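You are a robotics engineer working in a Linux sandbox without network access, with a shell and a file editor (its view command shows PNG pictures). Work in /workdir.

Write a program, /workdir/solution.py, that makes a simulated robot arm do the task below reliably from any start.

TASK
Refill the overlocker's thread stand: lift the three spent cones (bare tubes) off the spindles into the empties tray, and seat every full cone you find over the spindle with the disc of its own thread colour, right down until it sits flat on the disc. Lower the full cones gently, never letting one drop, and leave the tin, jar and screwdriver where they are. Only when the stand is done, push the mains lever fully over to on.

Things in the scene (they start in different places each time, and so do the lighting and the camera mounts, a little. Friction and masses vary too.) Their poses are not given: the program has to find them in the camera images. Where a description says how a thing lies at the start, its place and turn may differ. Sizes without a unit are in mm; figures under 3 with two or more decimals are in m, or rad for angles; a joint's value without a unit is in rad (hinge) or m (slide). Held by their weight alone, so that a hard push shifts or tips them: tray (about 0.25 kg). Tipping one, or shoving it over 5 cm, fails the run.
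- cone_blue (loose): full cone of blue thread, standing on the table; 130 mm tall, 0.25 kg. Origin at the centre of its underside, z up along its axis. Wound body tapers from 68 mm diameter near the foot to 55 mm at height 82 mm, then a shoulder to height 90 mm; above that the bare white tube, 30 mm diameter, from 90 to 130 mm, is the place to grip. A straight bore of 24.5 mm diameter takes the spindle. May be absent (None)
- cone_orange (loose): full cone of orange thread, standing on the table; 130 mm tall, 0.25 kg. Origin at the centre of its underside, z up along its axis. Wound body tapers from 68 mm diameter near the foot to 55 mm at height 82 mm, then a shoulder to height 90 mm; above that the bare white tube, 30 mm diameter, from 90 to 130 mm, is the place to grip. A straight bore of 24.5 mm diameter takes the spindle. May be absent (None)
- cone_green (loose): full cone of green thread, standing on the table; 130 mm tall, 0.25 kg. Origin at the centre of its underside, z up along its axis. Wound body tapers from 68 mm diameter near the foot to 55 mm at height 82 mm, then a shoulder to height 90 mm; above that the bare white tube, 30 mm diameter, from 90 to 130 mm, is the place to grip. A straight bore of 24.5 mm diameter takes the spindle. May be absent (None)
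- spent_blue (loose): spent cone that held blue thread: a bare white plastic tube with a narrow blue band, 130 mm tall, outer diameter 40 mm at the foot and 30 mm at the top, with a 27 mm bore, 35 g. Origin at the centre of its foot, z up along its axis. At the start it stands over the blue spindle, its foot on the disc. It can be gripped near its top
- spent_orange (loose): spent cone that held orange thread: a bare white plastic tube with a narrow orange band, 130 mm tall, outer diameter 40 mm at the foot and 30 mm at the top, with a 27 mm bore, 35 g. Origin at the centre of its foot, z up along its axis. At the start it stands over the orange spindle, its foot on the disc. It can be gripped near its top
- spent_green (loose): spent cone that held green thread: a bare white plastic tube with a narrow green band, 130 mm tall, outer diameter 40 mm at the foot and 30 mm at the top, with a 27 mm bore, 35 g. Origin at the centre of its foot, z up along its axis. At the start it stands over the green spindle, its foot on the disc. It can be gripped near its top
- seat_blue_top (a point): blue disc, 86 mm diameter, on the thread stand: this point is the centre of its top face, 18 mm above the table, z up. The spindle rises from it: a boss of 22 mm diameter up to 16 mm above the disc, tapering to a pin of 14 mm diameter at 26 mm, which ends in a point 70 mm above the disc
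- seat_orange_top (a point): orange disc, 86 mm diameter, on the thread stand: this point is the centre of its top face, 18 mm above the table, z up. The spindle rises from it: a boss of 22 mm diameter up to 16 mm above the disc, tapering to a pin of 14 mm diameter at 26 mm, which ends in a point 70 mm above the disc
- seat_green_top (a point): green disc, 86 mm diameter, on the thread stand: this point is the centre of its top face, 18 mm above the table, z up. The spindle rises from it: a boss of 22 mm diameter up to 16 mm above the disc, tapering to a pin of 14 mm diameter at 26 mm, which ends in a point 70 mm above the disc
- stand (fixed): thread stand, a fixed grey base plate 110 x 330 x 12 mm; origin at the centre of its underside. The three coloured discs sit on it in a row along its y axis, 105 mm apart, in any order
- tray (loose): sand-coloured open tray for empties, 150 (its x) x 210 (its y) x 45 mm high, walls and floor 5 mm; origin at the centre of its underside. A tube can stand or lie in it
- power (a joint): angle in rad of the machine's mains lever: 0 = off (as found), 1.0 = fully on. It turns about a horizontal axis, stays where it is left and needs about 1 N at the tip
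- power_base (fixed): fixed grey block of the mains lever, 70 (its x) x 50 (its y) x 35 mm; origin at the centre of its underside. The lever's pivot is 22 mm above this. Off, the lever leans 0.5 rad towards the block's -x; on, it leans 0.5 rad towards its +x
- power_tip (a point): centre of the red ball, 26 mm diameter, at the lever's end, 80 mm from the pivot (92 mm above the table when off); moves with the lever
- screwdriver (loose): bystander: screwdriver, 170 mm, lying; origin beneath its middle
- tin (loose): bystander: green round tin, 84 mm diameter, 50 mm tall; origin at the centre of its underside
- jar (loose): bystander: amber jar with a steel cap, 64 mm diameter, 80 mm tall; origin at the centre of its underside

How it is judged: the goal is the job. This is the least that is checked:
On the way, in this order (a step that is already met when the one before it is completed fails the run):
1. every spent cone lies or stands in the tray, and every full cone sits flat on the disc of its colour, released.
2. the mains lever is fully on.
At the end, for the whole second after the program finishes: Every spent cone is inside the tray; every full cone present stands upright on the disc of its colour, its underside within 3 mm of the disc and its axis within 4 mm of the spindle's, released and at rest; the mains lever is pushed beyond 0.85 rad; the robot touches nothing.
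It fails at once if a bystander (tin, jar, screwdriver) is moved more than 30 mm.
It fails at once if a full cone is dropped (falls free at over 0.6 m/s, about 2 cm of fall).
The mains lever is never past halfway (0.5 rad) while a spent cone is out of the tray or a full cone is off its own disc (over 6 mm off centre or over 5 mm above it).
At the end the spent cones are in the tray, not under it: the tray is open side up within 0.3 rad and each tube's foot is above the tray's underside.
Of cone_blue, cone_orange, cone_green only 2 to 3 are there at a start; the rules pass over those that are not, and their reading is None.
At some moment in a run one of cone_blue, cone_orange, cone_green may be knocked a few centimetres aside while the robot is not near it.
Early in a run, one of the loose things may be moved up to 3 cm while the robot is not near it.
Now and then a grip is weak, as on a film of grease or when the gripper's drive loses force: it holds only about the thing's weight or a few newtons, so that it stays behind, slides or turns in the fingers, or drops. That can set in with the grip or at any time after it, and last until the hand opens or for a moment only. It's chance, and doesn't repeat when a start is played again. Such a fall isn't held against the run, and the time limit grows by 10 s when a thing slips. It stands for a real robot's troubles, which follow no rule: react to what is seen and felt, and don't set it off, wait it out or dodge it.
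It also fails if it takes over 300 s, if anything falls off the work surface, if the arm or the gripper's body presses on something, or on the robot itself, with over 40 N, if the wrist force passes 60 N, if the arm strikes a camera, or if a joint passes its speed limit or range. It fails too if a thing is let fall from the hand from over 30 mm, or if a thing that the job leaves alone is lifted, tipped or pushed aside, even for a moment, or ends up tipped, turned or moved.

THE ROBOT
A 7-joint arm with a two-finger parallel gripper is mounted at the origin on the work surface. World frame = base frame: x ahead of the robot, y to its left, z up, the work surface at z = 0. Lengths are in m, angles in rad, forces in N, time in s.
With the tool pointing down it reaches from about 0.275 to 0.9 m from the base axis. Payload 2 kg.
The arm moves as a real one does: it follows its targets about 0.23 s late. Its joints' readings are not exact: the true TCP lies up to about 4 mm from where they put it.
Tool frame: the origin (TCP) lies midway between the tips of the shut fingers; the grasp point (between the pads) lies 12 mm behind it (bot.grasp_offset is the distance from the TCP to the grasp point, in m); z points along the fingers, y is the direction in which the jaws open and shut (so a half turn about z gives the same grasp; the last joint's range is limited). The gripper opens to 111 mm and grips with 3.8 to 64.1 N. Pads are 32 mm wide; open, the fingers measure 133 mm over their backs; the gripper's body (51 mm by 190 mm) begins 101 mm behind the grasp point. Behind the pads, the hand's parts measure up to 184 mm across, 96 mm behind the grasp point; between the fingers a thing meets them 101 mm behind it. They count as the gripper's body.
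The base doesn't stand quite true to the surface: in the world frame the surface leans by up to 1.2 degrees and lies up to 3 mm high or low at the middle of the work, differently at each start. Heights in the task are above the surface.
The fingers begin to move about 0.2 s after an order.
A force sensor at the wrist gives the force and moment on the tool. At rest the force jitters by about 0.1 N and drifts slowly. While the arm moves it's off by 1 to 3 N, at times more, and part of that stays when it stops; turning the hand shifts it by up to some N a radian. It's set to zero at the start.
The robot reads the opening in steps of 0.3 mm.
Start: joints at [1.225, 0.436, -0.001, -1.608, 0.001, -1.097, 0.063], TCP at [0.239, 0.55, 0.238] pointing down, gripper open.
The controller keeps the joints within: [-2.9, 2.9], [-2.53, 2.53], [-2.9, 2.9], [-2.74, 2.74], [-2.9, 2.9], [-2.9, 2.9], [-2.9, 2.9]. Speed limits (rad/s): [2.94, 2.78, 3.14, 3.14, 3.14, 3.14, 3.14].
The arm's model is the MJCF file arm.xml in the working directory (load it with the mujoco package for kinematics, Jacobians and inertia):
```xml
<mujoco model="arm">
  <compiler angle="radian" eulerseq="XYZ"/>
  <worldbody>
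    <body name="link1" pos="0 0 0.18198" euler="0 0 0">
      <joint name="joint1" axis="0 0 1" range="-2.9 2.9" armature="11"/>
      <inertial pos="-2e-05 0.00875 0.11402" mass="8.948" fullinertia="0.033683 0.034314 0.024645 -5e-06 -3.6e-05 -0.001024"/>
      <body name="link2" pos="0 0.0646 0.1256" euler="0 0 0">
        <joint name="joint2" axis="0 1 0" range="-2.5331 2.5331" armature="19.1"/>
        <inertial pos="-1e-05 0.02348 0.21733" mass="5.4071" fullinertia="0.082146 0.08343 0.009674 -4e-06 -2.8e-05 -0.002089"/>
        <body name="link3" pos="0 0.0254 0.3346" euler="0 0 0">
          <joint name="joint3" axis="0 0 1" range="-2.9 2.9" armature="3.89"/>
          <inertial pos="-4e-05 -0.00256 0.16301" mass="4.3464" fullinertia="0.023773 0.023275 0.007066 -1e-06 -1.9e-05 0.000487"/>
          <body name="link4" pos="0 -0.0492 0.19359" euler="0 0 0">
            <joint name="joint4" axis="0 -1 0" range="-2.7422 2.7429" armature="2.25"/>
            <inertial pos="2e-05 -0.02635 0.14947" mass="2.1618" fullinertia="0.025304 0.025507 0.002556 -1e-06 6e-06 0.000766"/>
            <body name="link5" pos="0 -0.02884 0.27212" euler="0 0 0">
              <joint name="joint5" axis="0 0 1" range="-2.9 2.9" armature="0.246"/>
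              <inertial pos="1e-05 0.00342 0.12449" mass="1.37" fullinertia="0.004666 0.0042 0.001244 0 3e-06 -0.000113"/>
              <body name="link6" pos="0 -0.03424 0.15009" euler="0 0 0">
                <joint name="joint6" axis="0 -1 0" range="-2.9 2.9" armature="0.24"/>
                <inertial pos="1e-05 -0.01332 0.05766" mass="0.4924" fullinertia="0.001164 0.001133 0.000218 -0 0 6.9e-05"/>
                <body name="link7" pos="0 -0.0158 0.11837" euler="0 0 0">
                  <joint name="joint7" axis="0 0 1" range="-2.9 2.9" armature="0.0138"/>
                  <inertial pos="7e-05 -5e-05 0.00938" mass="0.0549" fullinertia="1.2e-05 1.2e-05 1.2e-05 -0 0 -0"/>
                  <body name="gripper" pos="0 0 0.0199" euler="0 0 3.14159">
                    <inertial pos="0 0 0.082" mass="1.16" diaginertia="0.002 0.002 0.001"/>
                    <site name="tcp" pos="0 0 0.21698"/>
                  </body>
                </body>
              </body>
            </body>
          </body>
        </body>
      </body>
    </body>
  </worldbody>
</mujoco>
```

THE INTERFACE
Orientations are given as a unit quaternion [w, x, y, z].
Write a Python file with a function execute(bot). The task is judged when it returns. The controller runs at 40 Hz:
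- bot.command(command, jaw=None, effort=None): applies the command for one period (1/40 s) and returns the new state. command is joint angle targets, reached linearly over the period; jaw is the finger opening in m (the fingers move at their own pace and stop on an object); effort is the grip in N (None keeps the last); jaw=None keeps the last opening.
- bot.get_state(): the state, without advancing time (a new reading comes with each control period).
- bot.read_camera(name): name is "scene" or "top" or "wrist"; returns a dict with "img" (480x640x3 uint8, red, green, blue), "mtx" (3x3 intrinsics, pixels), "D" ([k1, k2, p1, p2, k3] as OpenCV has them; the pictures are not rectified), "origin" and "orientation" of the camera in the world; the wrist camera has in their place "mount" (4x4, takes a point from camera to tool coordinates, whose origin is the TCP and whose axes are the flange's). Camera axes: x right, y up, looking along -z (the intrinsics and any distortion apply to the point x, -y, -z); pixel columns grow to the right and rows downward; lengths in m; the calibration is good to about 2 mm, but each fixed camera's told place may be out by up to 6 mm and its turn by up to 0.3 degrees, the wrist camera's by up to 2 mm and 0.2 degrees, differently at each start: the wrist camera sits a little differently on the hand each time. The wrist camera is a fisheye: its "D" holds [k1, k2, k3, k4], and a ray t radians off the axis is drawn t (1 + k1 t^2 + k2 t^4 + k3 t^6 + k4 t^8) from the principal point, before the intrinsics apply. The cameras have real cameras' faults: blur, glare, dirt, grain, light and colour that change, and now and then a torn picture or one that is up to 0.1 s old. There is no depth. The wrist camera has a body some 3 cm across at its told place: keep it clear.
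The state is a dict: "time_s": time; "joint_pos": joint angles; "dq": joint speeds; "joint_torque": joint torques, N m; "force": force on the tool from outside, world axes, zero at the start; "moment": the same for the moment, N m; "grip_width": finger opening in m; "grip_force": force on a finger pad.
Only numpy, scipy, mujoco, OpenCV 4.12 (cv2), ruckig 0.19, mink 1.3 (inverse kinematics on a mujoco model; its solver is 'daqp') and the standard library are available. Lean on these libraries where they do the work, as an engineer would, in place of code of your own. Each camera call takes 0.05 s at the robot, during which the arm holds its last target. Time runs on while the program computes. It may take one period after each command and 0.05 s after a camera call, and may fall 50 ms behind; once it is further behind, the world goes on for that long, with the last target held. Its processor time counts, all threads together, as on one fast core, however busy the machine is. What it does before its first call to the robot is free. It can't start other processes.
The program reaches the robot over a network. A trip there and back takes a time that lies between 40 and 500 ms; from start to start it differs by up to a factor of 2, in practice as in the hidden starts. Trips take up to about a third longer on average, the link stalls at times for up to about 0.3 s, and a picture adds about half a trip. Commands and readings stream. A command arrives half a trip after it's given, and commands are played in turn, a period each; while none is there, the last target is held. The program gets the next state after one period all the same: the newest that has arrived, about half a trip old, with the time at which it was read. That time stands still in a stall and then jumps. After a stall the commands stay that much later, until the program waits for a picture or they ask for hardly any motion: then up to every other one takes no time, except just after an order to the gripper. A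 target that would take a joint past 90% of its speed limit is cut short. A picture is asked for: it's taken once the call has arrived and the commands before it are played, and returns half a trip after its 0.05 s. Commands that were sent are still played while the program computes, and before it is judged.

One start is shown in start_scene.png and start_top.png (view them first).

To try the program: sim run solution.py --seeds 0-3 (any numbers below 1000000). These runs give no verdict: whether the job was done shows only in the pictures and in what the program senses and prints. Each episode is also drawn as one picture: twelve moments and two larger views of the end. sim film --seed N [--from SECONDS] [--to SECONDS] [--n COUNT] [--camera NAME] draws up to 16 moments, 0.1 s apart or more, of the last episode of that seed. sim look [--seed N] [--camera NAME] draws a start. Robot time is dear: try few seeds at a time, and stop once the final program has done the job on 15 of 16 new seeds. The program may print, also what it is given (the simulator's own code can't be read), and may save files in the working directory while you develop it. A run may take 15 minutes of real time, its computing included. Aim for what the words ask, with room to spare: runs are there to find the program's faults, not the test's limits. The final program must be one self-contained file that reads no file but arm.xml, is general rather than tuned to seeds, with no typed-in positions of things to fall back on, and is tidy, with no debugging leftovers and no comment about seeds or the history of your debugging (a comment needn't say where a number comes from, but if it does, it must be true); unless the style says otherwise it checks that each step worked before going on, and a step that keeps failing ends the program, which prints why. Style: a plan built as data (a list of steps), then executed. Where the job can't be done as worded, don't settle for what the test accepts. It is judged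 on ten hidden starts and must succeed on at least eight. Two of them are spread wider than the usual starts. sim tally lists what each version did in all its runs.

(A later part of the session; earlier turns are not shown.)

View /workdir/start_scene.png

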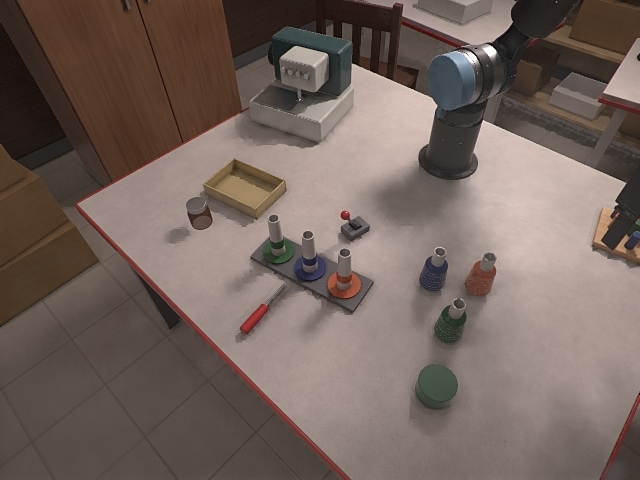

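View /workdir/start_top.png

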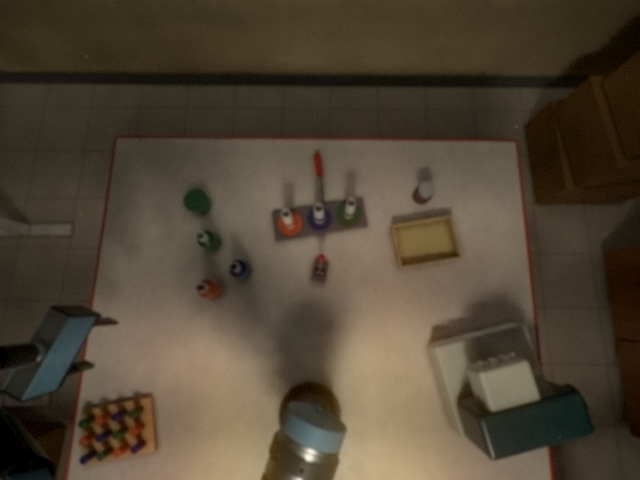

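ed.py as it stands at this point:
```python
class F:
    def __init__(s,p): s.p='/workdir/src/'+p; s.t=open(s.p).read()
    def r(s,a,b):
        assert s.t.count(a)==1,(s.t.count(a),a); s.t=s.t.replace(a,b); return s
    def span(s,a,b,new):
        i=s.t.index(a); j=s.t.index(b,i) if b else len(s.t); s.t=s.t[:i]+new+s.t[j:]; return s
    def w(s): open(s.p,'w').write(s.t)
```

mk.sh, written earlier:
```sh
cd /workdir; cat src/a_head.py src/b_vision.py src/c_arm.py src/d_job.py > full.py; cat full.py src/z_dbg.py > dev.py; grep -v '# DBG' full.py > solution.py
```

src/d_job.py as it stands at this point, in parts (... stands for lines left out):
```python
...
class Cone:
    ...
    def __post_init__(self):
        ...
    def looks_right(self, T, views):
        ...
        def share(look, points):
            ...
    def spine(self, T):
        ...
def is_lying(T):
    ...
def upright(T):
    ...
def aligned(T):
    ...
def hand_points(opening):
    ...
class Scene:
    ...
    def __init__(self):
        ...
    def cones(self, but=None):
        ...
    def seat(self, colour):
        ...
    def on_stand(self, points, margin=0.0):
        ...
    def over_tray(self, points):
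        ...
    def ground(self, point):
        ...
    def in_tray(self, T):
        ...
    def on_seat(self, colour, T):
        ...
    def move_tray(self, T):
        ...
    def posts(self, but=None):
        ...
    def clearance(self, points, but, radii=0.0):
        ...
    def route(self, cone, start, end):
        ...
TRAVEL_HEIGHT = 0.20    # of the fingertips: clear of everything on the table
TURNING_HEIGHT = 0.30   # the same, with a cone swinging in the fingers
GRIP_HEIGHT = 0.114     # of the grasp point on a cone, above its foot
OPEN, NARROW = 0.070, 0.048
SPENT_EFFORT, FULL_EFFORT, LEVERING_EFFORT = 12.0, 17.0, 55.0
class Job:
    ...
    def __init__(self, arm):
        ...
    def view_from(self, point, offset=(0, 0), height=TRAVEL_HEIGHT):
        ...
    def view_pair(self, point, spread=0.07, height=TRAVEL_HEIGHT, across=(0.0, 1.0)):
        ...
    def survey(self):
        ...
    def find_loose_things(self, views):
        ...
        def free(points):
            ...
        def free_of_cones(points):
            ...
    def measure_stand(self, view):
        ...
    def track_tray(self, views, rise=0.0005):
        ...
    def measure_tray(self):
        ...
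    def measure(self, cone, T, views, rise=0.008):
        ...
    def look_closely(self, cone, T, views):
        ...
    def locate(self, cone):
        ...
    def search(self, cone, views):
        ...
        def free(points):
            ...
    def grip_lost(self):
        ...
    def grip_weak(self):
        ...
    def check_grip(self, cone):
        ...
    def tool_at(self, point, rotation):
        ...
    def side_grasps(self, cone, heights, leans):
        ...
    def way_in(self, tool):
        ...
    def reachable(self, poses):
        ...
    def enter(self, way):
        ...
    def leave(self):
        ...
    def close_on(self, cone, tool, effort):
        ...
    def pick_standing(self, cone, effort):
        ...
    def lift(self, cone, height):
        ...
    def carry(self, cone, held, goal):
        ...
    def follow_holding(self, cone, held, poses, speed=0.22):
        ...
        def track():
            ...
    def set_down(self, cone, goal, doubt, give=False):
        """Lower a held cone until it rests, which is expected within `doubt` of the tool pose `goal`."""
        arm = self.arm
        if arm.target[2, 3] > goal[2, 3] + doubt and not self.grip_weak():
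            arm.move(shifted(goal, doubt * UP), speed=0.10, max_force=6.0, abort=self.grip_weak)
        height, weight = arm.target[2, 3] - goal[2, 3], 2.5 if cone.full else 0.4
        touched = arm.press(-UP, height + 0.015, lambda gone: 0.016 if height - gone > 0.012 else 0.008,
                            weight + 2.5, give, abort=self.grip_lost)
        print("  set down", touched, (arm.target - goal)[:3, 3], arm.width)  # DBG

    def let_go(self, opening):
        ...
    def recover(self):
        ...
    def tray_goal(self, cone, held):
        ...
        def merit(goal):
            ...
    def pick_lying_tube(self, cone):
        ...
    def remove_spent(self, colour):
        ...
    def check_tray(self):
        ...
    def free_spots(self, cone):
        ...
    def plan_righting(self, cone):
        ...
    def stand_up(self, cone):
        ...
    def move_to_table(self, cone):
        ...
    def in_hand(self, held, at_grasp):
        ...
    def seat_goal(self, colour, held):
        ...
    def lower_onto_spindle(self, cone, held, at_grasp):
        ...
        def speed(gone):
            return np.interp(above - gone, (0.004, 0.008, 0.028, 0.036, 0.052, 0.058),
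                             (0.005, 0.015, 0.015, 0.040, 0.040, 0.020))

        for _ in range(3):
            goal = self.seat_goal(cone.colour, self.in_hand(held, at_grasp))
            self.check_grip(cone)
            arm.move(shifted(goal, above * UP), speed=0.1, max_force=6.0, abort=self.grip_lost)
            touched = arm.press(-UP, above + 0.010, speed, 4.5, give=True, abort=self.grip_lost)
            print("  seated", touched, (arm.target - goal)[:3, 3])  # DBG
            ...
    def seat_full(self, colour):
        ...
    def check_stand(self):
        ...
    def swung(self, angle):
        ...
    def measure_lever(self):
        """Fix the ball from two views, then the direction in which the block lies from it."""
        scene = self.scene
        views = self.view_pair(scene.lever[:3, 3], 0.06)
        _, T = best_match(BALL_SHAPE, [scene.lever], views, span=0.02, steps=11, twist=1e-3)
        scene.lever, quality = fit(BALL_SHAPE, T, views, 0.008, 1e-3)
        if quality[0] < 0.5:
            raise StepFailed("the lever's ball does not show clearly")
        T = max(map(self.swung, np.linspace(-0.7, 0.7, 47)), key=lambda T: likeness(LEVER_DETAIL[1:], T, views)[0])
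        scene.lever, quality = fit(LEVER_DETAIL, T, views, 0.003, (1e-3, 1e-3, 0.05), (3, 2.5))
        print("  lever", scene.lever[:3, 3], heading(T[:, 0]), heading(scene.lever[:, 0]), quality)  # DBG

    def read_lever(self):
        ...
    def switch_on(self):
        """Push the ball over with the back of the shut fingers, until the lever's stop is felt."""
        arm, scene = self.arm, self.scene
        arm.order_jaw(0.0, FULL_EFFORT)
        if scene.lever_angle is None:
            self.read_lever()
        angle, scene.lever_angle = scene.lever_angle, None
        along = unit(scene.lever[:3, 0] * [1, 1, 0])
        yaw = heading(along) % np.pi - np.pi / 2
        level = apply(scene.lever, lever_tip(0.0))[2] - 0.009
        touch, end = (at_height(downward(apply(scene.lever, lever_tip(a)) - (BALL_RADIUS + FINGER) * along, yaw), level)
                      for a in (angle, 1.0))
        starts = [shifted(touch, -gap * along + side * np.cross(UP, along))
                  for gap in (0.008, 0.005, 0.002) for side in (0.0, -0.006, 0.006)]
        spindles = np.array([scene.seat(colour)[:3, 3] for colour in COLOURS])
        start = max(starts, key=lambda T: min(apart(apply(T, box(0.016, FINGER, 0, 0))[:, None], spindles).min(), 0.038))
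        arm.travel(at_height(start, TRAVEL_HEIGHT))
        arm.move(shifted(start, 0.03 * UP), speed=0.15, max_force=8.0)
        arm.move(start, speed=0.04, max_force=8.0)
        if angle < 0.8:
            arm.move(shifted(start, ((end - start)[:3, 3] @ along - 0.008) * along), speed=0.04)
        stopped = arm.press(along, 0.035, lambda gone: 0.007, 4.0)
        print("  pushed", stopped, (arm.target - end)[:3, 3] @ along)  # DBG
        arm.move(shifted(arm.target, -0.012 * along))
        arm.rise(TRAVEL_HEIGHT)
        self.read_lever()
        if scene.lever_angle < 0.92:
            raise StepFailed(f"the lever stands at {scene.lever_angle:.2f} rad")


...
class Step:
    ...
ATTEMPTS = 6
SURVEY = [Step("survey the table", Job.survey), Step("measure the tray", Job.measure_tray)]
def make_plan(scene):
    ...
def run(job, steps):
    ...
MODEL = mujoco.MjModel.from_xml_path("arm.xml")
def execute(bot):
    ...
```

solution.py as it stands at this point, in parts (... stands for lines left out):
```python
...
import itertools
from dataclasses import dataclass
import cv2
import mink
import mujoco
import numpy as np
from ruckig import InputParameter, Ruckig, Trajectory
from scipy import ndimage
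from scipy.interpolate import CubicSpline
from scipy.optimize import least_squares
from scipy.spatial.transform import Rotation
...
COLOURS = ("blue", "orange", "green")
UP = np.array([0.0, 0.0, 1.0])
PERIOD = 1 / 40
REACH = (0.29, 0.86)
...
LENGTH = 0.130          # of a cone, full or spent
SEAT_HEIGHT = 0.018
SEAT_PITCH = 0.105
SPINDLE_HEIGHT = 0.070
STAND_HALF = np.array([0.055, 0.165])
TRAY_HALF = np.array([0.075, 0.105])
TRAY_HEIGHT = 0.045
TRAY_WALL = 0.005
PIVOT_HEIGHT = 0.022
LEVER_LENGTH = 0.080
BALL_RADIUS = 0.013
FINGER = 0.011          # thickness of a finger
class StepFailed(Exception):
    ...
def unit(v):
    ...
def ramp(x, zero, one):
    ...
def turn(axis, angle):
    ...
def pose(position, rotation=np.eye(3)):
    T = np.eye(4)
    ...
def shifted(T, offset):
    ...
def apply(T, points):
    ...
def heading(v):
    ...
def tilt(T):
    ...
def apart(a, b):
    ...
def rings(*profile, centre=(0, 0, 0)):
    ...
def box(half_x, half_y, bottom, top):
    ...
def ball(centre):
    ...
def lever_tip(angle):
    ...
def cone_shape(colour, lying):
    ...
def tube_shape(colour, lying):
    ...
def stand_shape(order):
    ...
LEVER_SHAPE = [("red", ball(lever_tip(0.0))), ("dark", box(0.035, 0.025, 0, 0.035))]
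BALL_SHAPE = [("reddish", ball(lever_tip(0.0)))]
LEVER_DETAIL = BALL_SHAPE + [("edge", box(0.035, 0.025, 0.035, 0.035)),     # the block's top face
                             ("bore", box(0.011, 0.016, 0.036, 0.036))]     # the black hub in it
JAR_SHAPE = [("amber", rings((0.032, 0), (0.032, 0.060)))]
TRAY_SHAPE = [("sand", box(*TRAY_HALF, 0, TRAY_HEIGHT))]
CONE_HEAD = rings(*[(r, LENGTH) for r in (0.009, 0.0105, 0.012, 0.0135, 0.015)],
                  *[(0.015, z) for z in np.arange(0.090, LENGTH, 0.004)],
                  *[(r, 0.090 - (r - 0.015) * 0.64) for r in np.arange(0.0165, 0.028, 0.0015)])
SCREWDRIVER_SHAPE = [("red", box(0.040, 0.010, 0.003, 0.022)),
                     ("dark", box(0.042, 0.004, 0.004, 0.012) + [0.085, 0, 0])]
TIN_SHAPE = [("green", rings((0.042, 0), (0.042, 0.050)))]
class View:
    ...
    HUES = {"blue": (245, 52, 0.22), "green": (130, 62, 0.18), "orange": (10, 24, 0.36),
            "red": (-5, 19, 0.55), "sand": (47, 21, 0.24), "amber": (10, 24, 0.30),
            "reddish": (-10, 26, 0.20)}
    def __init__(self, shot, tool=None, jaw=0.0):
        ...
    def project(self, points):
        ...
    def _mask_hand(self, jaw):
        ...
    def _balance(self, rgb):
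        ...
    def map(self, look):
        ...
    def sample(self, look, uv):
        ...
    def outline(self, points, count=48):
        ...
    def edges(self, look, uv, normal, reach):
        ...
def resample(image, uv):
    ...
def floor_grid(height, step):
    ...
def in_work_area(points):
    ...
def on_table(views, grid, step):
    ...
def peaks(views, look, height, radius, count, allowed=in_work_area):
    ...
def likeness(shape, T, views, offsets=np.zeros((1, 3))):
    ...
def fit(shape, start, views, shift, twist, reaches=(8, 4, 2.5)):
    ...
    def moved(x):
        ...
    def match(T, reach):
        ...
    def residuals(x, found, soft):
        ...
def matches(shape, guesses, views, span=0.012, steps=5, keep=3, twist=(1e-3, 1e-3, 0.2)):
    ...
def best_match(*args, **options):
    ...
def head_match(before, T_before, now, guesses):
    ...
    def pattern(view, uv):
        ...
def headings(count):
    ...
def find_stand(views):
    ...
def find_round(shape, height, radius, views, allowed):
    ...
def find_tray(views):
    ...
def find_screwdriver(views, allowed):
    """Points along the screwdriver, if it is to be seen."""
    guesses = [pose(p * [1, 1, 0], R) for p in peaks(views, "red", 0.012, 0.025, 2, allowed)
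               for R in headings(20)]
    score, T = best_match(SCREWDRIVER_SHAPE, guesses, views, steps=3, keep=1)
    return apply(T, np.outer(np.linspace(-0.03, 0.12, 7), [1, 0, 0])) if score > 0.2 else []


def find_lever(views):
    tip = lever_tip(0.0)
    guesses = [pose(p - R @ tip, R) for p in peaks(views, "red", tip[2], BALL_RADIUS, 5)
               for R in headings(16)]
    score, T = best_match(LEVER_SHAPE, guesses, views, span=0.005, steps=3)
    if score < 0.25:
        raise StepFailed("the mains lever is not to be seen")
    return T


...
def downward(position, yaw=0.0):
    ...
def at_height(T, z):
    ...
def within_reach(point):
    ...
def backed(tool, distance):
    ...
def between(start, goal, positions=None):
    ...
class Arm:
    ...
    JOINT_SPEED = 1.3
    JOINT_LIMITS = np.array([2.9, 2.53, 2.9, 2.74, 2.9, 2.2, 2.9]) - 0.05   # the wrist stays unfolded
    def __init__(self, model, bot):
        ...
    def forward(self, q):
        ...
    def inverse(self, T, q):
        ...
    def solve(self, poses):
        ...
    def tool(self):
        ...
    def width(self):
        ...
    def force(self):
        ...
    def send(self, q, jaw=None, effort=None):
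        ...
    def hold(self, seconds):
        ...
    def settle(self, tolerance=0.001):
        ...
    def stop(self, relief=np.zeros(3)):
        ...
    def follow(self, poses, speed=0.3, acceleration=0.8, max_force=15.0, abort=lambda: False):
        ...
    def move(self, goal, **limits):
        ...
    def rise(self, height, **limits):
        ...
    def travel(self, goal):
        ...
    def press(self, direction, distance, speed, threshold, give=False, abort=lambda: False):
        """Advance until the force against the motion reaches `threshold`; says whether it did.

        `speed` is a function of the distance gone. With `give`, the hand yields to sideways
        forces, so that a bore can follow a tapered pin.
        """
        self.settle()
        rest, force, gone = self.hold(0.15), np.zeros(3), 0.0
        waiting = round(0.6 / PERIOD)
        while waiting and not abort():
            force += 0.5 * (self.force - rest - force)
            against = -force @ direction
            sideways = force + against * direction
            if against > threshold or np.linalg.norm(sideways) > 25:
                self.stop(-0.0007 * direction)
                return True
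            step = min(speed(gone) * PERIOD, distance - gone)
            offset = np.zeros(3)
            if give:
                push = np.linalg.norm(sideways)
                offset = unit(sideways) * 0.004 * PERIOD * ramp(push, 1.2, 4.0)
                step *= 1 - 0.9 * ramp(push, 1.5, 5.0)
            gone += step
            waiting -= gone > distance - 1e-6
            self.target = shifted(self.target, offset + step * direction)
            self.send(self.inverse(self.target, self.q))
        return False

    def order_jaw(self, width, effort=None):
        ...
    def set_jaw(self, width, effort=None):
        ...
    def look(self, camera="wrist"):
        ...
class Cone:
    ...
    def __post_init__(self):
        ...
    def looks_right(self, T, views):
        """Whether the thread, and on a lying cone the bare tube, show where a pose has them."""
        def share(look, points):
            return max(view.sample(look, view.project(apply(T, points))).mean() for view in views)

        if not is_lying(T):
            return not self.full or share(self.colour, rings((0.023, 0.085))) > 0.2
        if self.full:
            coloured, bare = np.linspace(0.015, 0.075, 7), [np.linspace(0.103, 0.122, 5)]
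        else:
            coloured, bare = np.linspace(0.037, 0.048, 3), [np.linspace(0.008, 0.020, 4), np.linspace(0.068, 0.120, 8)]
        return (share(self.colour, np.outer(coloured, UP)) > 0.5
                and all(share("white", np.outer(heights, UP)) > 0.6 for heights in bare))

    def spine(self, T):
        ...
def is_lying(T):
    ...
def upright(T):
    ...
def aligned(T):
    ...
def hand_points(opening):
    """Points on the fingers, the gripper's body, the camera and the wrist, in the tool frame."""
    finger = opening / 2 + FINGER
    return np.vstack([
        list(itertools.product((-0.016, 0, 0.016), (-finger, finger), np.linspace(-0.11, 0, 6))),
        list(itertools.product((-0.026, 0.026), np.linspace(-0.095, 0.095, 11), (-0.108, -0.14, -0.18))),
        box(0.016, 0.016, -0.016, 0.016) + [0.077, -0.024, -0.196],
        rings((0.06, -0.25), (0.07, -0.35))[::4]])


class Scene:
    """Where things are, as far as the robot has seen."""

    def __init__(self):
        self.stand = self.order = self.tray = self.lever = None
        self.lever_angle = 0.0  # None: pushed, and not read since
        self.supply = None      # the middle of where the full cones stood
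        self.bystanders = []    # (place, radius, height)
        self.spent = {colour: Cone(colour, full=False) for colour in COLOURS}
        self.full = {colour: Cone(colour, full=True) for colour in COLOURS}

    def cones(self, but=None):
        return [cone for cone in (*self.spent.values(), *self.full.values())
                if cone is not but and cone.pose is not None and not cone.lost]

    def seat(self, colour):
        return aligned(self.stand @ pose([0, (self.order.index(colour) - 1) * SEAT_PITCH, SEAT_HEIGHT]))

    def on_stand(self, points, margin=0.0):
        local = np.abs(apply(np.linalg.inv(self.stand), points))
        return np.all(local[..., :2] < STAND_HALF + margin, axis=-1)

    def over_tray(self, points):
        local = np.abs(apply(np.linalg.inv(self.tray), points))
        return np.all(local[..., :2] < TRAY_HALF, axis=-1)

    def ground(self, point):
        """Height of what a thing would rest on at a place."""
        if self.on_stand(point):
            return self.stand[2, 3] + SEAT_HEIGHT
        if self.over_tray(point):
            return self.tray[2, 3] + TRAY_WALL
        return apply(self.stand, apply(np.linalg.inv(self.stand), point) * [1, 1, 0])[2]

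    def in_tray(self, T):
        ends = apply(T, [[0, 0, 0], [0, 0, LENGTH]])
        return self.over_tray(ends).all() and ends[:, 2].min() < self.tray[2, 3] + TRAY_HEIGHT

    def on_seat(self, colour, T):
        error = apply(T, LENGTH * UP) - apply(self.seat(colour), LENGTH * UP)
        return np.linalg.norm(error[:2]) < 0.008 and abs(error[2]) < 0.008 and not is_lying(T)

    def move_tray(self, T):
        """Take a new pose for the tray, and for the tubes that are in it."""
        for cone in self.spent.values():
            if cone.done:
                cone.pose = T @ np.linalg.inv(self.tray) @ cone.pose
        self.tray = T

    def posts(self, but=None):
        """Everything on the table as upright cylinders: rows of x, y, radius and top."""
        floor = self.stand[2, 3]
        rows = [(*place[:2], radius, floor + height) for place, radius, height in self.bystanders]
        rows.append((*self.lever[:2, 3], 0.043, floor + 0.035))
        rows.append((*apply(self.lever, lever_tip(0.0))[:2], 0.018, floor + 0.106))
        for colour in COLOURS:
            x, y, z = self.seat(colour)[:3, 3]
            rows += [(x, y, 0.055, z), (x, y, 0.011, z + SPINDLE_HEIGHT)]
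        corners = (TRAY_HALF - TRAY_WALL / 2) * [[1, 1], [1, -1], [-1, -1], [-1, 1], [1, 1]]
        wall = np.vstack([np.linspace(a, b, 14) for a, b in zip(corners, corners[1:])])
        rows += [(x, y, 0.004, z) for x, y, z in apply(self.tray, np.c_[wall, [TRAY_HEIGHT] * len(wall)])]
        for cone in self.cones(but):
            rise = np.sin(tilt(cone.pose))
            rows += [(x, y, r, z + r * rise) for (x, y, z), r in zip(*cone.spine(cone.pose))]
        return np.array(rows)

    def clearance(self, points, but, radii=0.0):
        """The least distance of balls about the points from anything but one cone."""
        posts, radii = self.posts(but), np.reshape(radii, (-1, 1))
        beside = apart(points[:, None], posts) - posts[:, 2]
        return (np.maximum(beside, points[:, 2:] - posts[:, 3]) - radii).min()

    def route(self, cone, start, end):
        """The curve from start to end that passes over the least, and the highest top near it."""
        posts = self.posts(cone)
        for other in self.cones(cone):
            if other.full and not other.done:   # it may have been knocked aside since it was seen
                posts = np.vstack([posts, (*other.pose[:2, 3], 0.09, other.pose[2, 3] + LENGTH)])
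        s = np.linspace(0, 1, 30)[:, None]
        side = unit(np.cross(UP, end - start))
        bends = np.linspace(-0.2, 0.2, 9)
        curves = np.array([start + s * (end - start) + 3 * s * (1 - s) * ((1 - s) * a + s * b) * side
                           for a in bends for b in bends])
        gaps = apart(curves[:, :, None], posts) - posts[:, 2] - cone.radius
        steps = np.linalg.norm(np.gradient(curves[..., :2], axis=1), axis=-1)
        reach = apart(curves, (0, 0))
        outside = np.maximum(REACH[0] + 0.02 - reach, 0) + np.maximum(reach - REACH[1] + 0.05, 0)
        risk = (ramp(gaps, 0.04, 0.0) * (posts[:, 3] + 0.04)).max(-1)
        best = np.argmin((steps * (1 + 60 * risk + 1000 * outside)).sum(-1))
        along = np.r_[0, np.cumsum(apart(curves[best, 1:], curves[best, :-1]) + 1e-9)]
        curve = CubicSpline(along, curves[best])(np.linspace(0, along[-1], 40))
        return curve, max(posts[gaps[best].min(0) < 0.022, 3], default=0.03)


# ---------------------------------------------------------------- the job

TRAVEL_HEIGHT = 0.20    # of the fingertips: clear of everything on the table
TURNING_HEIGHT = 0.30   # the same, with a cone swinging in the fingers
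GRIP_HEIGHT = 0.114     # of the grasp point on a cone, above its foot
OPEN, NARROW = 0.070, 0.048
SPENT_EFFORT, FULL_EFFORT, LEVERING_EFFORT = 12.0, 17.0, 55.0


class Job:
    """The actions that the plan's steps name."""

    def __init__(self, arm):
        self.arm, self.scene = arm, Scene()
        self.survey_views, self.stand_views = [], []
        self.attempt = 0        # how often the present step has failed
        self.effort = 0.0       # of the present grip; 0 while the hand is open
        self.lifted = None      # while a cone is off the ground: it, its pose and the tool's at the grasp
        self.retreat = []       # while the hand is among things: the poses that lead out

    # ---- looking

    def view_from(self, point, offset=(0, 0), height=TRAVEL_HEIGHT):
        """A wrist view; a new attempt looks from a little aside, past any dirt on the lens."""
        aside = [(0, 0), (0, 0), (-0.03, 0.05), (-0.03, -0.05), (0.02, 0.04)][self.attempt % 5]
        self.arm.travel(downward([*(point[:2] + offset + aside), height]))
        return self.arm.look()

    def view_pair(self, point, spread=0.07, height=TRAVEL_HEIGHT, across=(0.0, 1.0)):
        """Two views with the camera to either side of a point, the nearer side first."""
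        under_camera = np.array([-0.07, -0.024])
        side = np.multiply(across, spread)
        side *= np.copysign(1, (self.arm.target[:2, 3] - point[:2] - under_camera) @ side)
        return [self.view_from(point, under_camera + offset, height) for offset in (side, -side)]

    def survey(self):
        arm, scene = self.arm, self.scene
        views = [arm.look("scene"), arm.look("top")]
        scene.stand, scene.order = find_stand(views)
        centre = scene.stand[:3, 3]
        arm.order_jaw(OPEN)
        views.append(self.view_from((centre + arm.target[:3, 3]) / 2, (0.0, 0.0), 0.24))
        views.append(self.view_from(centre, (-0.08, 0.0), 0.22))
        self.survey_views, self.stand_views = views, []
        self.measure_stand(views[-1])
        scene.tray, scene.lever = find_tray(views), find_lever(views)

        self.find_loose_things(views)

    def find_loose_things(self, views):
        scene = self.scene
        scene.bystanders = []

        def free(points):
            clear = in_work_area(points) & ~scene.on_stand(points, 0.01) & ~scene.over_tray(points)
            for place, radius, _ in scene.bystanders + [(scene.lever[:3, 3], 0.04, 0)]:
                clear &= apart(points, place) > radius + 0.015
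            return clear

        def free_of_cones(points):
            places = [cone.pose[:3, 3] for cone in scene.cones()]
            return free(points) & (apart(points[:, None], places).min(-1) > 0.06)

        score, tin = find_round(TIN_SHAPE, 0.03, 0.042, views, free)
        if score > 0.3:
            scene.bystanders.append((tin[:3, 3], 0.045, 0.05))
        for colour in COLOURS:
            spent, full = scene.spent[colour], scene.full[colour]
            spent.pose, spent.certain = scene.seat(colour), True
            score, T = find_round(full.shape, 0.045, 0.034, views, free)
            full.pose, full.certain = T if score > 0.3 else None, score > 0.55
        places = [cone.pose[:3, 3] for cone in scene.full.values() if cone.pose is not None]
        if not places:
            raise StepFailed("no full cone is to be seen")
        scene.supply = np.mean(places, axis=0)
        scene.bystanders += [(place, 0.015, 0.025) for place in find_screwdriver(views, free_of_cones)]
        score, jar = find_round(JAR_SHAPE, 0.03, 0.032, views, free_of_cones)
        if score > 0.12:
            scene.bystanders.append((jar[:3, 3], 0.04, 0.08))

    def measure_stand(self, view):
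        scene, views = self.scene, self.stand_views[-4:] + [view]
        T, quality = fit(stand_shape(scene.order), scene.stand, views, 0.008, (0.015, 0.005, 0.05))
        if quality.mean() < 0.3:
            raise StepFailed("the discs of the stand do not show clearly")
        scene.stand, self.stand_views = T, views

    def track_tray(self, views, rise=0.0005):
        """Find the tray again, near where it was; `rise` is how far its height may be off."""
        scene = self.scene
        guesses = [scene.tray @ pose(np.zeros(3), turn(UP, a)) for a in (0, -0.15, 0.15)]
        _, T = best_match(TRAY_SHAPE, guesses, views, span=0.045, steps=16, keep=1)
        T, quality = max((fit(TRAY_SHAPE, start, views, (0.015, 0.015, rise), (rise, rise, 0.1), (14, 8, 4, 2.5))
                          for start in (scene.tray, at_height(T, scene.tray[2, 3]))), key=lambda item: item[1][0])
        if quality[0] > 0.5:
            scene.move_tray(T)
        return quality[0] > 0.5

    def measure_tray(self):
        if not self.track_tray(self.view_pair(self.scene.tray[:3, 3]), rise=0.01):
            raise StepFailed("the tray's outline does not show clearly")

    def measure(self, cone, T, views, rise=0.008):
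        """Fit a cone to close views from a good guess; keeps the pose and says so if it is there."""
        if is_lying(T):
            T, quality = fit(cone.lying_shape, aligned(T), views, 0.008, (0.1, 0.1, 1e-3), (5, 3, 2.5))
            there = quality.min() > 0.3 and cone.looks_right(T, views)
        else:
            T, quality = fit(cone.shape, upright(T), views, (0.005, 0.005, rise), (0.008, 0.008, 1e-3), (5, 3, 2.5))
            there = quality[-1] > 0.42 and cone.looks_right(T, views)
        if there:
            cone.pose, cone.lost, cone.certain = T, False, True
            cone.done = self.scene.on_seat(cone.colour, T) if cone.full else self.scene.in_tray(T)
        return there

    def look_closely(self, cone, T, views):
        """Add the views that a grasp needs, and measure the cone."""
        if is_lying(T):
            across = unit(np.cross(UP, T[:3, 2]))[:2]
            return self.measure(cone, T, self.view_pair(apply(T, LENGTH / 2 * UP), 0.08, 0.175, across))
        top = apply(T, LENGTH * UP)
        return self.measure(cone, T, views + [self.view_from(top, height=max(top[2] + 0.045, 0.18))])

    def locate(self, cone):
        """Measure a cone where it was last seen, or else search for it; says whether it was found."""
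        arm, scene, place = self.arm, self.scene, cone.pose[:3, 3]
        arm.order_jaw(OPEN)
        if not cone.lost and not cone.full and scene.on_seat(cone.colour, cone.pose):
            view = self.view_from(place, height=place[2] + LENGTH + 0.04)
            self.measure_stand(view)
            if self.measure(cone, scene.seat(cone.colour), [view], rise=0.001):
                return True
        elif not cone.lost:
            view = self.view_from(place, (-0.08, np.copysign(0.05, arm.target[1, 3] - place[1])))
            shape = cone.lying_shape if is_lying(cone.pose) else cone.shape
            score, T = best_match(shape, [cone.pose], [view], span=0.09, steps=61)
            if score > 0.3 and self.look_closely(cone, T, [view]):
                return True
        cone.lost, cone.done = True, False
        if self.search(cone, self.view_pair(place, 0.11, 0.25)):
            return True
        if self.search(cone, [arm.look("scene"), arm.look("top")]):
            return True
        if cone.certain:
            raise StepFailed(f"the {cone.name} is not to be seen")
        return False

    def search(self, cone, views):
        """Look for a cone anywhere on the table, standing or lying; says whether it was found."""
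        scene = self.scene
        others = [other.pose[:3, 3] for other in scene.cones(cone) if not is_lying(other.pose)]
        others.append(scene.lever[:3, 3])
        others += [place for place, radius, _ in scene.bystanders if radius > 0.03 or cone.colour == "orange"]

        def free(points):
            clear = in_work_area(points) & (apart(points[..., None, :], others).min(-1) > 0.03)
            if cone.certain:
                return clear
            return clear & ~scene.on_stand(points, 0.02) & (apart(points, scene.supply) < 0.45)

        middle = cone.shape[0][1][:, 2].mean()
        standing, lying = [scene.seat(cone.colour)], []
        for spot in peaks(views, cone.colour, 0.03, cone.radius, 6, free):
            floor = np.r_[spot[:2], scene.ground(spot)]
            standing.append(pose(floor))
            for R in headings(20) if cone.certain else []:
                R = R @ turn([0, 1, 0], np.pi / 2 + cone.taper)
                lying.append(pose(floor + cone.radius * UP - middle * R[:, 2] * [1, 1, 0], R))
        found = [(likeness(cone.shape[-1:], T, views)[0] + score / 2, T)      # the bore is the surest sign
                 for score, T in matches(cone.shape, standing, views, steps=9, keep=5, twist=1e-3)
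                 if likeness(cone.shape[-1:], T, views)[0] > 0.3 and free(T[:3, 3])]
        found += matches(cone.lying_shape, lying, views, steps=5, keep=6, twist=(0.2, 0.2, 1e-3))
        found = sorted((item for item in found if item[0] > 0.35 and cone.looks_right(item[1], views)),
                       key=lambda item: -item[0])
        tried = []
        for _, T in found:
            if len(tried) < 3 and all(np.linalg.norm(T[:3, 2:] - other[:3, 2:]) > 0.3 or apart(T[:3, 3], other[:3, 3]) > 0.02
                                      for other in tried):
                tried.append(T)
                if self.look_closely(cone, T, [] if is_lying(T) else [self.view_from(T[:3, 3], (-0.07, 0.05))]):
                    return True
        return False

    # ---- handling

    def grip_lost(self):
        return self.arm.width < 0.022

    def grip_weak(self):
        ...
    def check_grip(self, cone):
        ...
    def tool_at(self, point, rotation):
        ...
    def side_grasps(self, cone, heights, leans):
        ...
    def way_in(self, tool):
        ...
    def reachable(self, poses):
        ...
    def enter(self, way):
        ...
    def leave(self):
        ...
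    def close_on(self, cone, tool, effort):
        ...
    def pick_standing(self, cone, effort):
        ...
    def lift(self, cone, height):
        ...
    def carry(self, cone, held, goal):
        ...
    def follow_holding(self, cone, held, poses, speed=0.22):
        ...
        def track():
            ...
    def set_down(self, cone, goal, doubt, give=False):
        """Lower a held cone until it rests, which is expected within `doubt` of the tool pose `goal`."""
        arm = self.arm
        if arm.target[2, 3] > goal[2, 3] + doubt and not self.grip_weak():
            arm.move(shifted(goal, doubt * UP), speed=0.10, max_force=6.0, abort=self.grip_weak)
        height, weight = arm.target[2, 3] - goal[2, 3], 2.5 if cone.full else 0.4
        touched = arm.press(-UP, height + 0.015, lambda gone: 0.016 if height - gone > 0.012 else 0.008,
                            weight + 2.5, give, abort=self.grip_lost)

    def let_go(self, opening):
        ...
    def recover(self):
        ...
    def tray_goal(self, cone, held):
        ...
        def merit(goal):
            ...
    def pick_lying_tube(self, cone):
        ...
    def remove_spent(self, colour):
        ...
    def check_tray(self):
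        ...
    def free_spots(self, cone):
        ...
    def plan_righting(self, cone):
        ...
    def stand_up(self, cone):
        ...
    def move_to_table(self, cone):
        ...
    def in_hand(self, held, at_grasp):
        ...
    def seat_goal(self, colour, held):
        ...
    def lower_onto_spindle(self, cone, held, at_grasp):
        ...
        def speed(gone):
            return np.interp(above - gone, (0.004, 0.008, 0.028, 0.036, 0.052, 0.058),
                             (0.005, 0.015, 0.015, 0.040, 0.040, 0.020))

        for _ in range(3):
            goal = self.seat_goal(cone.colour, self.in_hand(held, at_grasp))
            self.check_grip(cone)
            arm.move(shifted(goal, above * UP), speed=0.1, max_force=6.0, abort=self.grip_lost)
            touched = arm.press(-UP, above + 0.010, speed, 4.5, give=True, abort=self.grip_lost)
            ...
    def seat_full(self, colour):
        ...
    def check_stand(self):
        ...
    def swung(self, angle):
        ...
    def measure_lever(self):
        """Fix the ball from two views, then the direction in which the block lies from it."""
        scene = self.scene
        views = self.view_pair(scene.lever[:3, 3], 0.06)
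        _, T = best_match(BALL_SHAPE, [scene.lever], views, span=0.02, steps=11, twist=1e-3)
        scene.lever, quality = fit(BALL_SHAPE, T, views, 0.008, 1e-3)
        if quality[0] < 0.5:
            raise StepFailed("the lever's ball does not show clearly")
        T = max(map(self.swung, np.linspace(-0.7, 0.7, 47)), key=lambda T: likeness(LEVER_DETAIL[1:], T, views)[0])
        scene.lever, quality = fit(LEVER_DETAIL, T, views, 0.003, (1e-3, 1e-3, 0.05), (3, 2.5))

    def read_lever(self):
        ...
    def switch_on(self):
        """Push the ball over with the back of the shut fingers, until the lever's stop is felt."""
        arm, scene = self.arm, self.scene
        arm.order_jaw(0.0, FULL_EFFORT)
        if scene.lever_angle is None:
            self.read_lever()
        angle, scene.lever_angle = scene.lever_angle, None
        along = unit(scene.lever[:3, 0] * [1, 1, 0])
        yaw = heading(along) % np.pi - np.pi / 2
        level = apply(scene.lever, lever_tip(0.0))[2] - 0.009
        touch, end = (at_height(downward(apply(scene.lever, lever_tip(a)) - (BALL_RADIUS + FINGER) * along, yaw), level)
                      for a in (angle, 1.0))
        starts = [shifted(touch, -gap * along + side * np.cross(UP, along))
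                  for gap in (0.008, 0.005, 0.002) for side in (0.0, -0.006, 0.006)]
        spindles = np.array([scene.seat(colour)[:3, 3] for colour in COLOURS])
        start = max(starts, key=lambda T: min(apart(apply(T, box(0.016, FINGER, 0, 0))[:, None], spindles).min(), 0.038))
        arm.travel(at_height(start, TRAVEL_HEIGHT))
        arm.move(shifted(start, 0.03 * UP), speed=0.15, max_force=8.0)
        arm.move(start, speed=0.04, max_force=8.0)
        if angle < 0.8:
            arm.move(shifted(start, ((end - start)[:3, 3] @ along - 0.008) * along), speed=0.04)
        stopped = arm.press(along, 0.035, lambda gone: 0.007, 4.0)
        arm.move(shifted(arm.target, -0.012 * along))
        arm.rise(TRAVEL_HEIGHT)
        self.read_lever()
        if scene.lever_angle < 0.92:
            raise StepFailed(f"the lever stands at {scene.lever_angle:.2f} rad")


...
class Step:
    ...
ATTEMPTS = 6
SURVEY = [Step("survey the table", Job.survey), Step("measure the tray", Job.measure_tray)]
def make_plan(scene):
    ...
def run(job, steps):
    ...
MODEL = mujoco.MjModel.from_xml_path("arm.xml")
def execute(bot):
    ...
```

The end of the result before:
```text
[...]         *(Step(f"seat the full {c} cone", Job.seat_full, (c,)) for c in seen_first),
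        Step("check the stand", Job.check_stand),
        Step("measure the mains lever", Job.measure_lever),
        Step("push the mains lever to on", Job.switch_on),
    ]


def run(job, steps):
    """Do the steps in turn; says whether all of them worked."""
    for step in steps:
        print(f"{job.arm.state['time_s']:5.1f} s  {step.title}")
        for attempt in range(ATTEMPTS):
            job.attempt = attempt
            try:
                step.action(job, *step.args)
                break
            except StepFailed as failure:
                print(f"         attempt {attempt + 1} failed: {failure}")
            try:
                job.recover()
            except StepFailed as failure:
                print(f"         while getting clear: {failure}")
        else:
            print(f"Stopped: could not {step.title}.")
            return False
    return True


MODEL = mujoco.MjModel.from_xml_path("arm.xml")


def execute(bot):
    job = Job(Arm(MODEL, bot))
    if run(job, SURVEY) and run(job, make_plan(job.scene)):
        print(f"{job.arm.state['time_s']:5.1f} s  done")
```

```bash
cd /workdir; python - <<'E'
from ed import F
f=F('d_job.py')
f.r("self.survey_views, self.stand_views = [], []","self.stand_views = []").r("self.survey_views, self.stand_views = views, []","self.stand_views = []")
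f.r("find_lever(views)\n\n        self.find_loose","find_lever(views)\n        self.find_loose")
f.r('''            there = quality[-1] > 0.42 and cone.looks_right(T, views)
''','''            another = any(apart(T[:3, 3], other.pose[:3, 3]) < 0.025 and not is_lying(other.pose)
                          for other in self.scene.cones(cone))
            there = quality[-1] > 0.42 and cone.looks_right(T, views) and not another
''')
f.r('''        touched = arm.press(-UP, height + 0.015, lambda gone: 0.016 if height - gone > 0.012 else 0.008,
                            weight''','''        arm.press(-UP, height + 0.015, lambda gone: 0.016 if height - gone > 0.012 else 0.008,
                  weight''').r('"  set down", touched,','"  set down",')
f.r("touched = arm.press(-UP, above","arm.press(-UP, above").r('"  seated", touched,','"  seated",')
f.r("stopped = arm.press","arm.press").r('"  pushed", stopped,','"  pushed",')
f.r("scene.lever, quality = fit(LEVER_DETAIL","scene.lever, _ = fit(LEVER_DETAIL").r("heading(scene.lever[:, 0]), quality)","heading(scene.lever[:, 0]), _)")
f.r('''        start = max(starts, key=lambda T: min(apart(apply(T, box(0.016, FINGER, 0, 0))[:, None], spindles).min(), 0.038))
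''','''        tips = box(0.016, FINGER, 0, 0)
        start = max(starts, key=lambda T: min(apart(apply(T, tips)[:, None], spindles).min(), 0.038))
''')
f.r('''            coloured, bare = np.linspace(0.037, 0.048, 3), [np.linspace(0.008, 0.020, 4), np.linspace(0.068, 0.120, 8)]
''','''            coloured = np.linspace(0.037, 0.048, 3)
            bare = [np.linspace(0.008, 0.020, 4), np.linspace(0.068, 0.120, 8)]
''')
f.r('''        touch, end = (at_height(downward(apply(scene.lever, lever_tip(a)) - (BALL_RADIUS + FINGER) * along, yaw), level)
''','''        behind = (BALL_RADIUS + FINGER) * along
        touch, end = (at_height(downward(apply(scene.lever, lever_tip(a)) - behind, yaw), level)
''')
f.span("        tried = []\n","    # ---- handling",'''        tried = []
        for _, T in found:
            ends = cone.spine(T)[0]
            if len(tried) < 3 and all(np.abs(ends - other).max() > 0.025 for other in tried):
                tried.append(ends)
                beside = [] if is_lying(T) else [self.view_from(T[:3, 3], (-0.07, 0.05))]
                if self.look_closely(cone, T, beside):
                    return True
        return False

''')
f.w()
f=F('c_arm.py')
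f.r("reaches `threshold`; says whether it did.","reaches `threshold`, or for `distance`.").r("                return True\n","                return\n").r('''            self.send(self.inverse(self.target, self.q))
        return False
''','''            self.send(self.inverse(self.target, self.q))
''').w()
E
sh mk.sh; awk 'length>120' solution.py; python -m pyflakes solution.py 2>&1 | head
cat > src/drop.py <<'E'
_carry=Job.carry; _send=Arm.send; ST={'n':0,'goal':None,'left':0}
def carry(self,cone,held,goal):
    ST['n']+=1; ST['goal']=(goal[:3,3],)+DROPS[ST['n']] if ST['n'] in DROPS else None
    _carry(self,cone,held,goal)
def send(self,q,jaw=None,effort=None):
    g=ST['goal']
    if g and apart(self.forward(q)[:3,3],g[0])<g[1]: jaw=g[3]; ST['left']=g[2]; ST['goal']=None; print('FAULT',self.state['time_s'])
    elif ST['left']:
        ST['left']-=1
        if not ST['left']: jaw=0.0
    _send(self,q,jaw,effort)
Job.carry=carry; Arm.send=send
E
(cat dev.py src/drop.py; echo 'DROPS={2:(.10,12,.04),5:(.05,12,.04),7:(.12,2,.032)}') > f1.py;  sim run f1.py --seeds 11-12 | cut -c1-250 | grep -v -e '  tray' -e '  stand' -e grasp -e held
```

```text
solution.py:1206:14: local variable 'scene' is assigned to but never used
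seed 11: ran (257.28 s, 3.6 s of it while the program computed)
  peaks (forces smoothed over 0.04 s; joint_speed as a share of its limit): {'wrist_N': 18.76, 'joint_speed': 0.42}
  printed:
    log d/r2641_.pkl
      0.0 s  survey the table
      survey blue 0.75 [ 0.4606  0.2376 -0.005 ]
      survey orange 0.8 [ 0.4458  0.3382 -0.006 ]
      survey green 0.77 [ 0.4933  0.4973 -0.0073]
      jar 0.18883433091260857
      bystanders [[0.645, 0.422, -0.007], [0.827, -0.062, -0.001], [0.679, -0.037, -0.001], [0.703, -0.415, 0.001]] tray [ 0.5336 -0.4669 -0.0034] lever [ 0.4695  0.101  -0.0059]
      6.1 s  measure the tray
     12.4 s  move the spent green cone to the tray
      measure spent green cone [ 0.5788 -0.0094  0.0121] [-0.0019  0.0008  1.    ] [0.0492 0.4528 0.9057] True
      set down [-0.    -0.     0.003] 0.03124
      measure spent green cone [ 0.5572 -0.5274  0.0013] [-0.0036  0.0025  1.    ] [0.0021 0.4906 0.9057] True
     30.2 s  move the spent blue cone to the tray
      measure spent blue cone [0.6008 0.0928 0.0117] [-0.0015  0.0003  1.    ] [0.0123 0.3774 0.9057] True
    FAULT 40.6333
             attempt 1 failed: the spent blue cone slipped out of the fingers
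      search [(0.87, [0.509, -0.419, 0.0], [0.0, 0.0, 1.0]), (0.81, [0.622, 0.054, 0.002], [0.0, -0.0, 1.0]), (0.72, [0.533, -0.458, 0.02], [-0.51, 0.83, 0.23]), (0.67, [0.57, 0.066, 0.002], [0.0, 0.0, 1.0]), (0.66, [0.446, 0.274, -0.019], [-0.0, -0.
      measure spent blue cone [ 0.511  -0.4206  0.0072] [-0.0037 -0.0013  1.    ] [0.4983 0.4055 0.1224] False
      measure spent blue cone [0.6293 0.0577 0.0033] [-0.0035  0.0004  1.    ] [0.0027 0.1384 0.1775] False
      measure spent blue cone [ 0.5307 -0.4555  0.0203] [-0.4826  0.8056  0.3436] [0.6178 0.8352] True
      set down [ 0.0001 -0.0004  0.0031] 0.039476000000000004
      measure spent blue cone [ 0.5043 -0.5364  0.0213] [ 0.079   0.9898 -0.1184] [0.6151 0.773 ] True
     92.5 s  move the spent orange cone to the tray
      measure spent orange cone [0.6229 0.1952 0.0115] [-0.0013 -0.0015  1.    ] [0.0813 0.4869 0.9057] True
      set down [-0.0002 -0.0002  0.0031] 0.03124
      measure spent orange cone [ 0.5624 -0.4653  0.0025] [-0.0083 -0.002   1.    ] [0.311  0.708  0.9057] True
    111.5 s  check the tray
      measure spent blue cone [ 0.5022 -0.5296  0.0257] [ 0.0665  0.995  -0.0751] [0.6676 0.8629] True
      measure spent orange cone [ 0.562  -0.465   0.0015] [0.0008 0.     1.    ] [0.3663 0.7327 0.7921] True
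      measure spent green cone [ 0.5611 -0.5265  0.0009] [-0.0098 -0.0005  1.    ] [0.0741 0.5692 0.8218] True
    116.1 s  seat the full green cone
      local 0.78
      measure full green cone [ 0.5466  0.5106 -0.0102] [-0.0084  0.0002  1.    ] [0.4521 0.9505] True
    FAULT 130.7583
             attempt 1 failed: the full green cone slipped out of the fingers
      search [(0.66, [0.714, -0.002, 0.029], [0.81, 0.59, -0.08]), (0.59, [0.773, 0.056, 0.025], [-0.67, -0.74, -0.01]), (0.58, [0.774, 0.054, 0.031], [-0.71, -0.7, -0.13]), (0.5, [0.704, -0.0, 0.006], [0.91, 0.37, 0.2]), (0.49, [0.71, -0.016, 0.013]
      measure full green cone [ 0.7095 -0.0054  0.0194] [0.8172 0.5763 0.0128] [0.4589 0.4808] True
      set down [-0.0001  0.0002  0.0101] 0.029252
      local 0.7
      measure full green cone [ 0.657  -0.18   -0.0056] [-0.0063  0.      1.    ] [0.3203 0.9505] True
      in hand 0.98 [-0.001  0.025] 0.98
      seated [ 0.     -0.0001 -0.0023]
      measure full green cone [ 0.5799 -0.0097  0.012 ] [-0.0018  0.0002  1.    ] [0.2075 0.9057] True
    192.4 s  seat the full blue cone
      local 0.73
      measure full blue cone [ 0.4607  0.2379 -0.01  ] [-0.0086 -0.0028  1.    ] [0.6139 0.9406] True
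    FAULT 202.6833
      in hand 0.34 [ 0.022 -0.025] 0.96
      seated [ 0.0009  0.0002 -0.0009]
      measure full blue cone [0.5994 0.0927 0.0112] [-0.0024  0.0014  1.    ] [0.2075 0.9057] True
    214.2 s  seat the full orange cone
      local 0.73
      measure full orange cone [ 0.4463  0.3382 -0.0103] [-0.006  -0.0007  1.    ] [0.6139 0.9119] True
      in hand 0.96 [-0.    -0.025] 0.96
      seated [ 0.0002  0.     -0.0015]
      measure full orange cone [0.6238 0.1963 0.0112] [-0.0045 -0.0028  1.    ] [0.2075 0.9057] True
    235.6 s  check the stand
      measure full blue cone [0.5994 0.0935 0.012 ] [ 0.0016 -0.0024  1.    ] [0.1952 0.9208] True
      measure full orange cone [0.6232 0.1962 0.0116] [-0.0002  0.0025  1.    ] [0.3432 0.8515] True
      measure full green cone [ 0.5794 -0.0088  0.014 ] [ 0.0042 -0.007   1.    ] [0.2198 0.9489] True
    240.1 s  measure the mains lever
      lever [ 0.4686  0.0989 -0.0094] -3.0183220522911145 -3.017076540711933 [0.9505 0.7164 0.6631]
    244.1 s  push the mains lever to on
      pushed -0.0036732930897245375
      angle 1.02 -0.025000000000000022 0.9999990000010001
    255.9 s  done
seed 12: stopped at 80.99 s: the force at the wrist passed 60 N (80.99 s, 2.14 s of it while the program computed)
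  peaks (forces smoothed over 0.04 s; joint_speed as a share of its limit): {'wrist_N': 61.85, 'joint_speed': 0.41}
  printed:
    log d/r19482_.pkl
      0.0 s  survey the table
      survey blue 0.71 [ 0.5983  0.306  -0.0063]
      survey orange 0.71 [0.4364 0.2292 0.0005]
      survey green 0.67 [ 0.4936  0.3414 -0.0002]
      jar 0.1361152198611884
      bystanders [[0.678, 0.371, -0.001], [0.861, 0.006, 0.005], [0.711, -0.003, 0.005], [0.654, -0.391, -0.004]] tray [ 0.3913 -0.2716 -0.0036] lever [0.4478 0.0044 0.0017]
      5.8 s  measure the tray
     11.6 s  move the spent blue cone to the tray
      measure spent blue cone [ 0.6055 -0.0716  0.0186] [-0.0077  0.0016  1.    ] [0.1551 0.6415 0.8491] True
      set down [ 0.0001 -0.0001  0.003 ] 0.030956
      measure spent blue cone [ 0.4164 -0.3354  0.0052] [-0.0043  0.0042  1.    ] [0.0477 0.6226 0.7547] True
     27.2 s  move the spent orange cone to the tray
      measure spent orange cone [0.6209 0.0315 0.0183] [-0.0089  0.0055  0.9999] [0.     0.717  0.8491] True
    FAULT 36.1
             attempt 1 failed: the spent orange cone slipped out of the fingers
      search [(0.85, [0.585, 0.024, 0.007], [-0.0, 0.0, 1.0]), (0.62, [0.375, -0.266, 0.049], [-0.29, -0.91, -0.3]), (0.6, [0.452, 0.268, -0.0], [0.0, 0.0, 1.0])]
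      measure spent orange cone [0.5831 0.0239 0.0085] [-0.0079 -0.0003  1.    ] [0.0099 0.3287 0.1803] False
      measure spent orange cone [ 0.3778 -0.2676  0.0401] [-0.3734 -0.9272 -0.0289] [0.7129 0.4259] True
             attempt 2 failed: the hand met something on its way
      local 0.74
      measure spent orange cone [ 0.3732 -0.2697  0.0326] [-0.2925 -0.942   0.1647] [0.762  0.5729] True
             attempt 3 failed: the hand met something on its way
seed 11 drawn, picture: /workdir/pics/film_18_11.png
seed 12 drawn, picture: /workdir/pics/film_18_12.png
2 run
```

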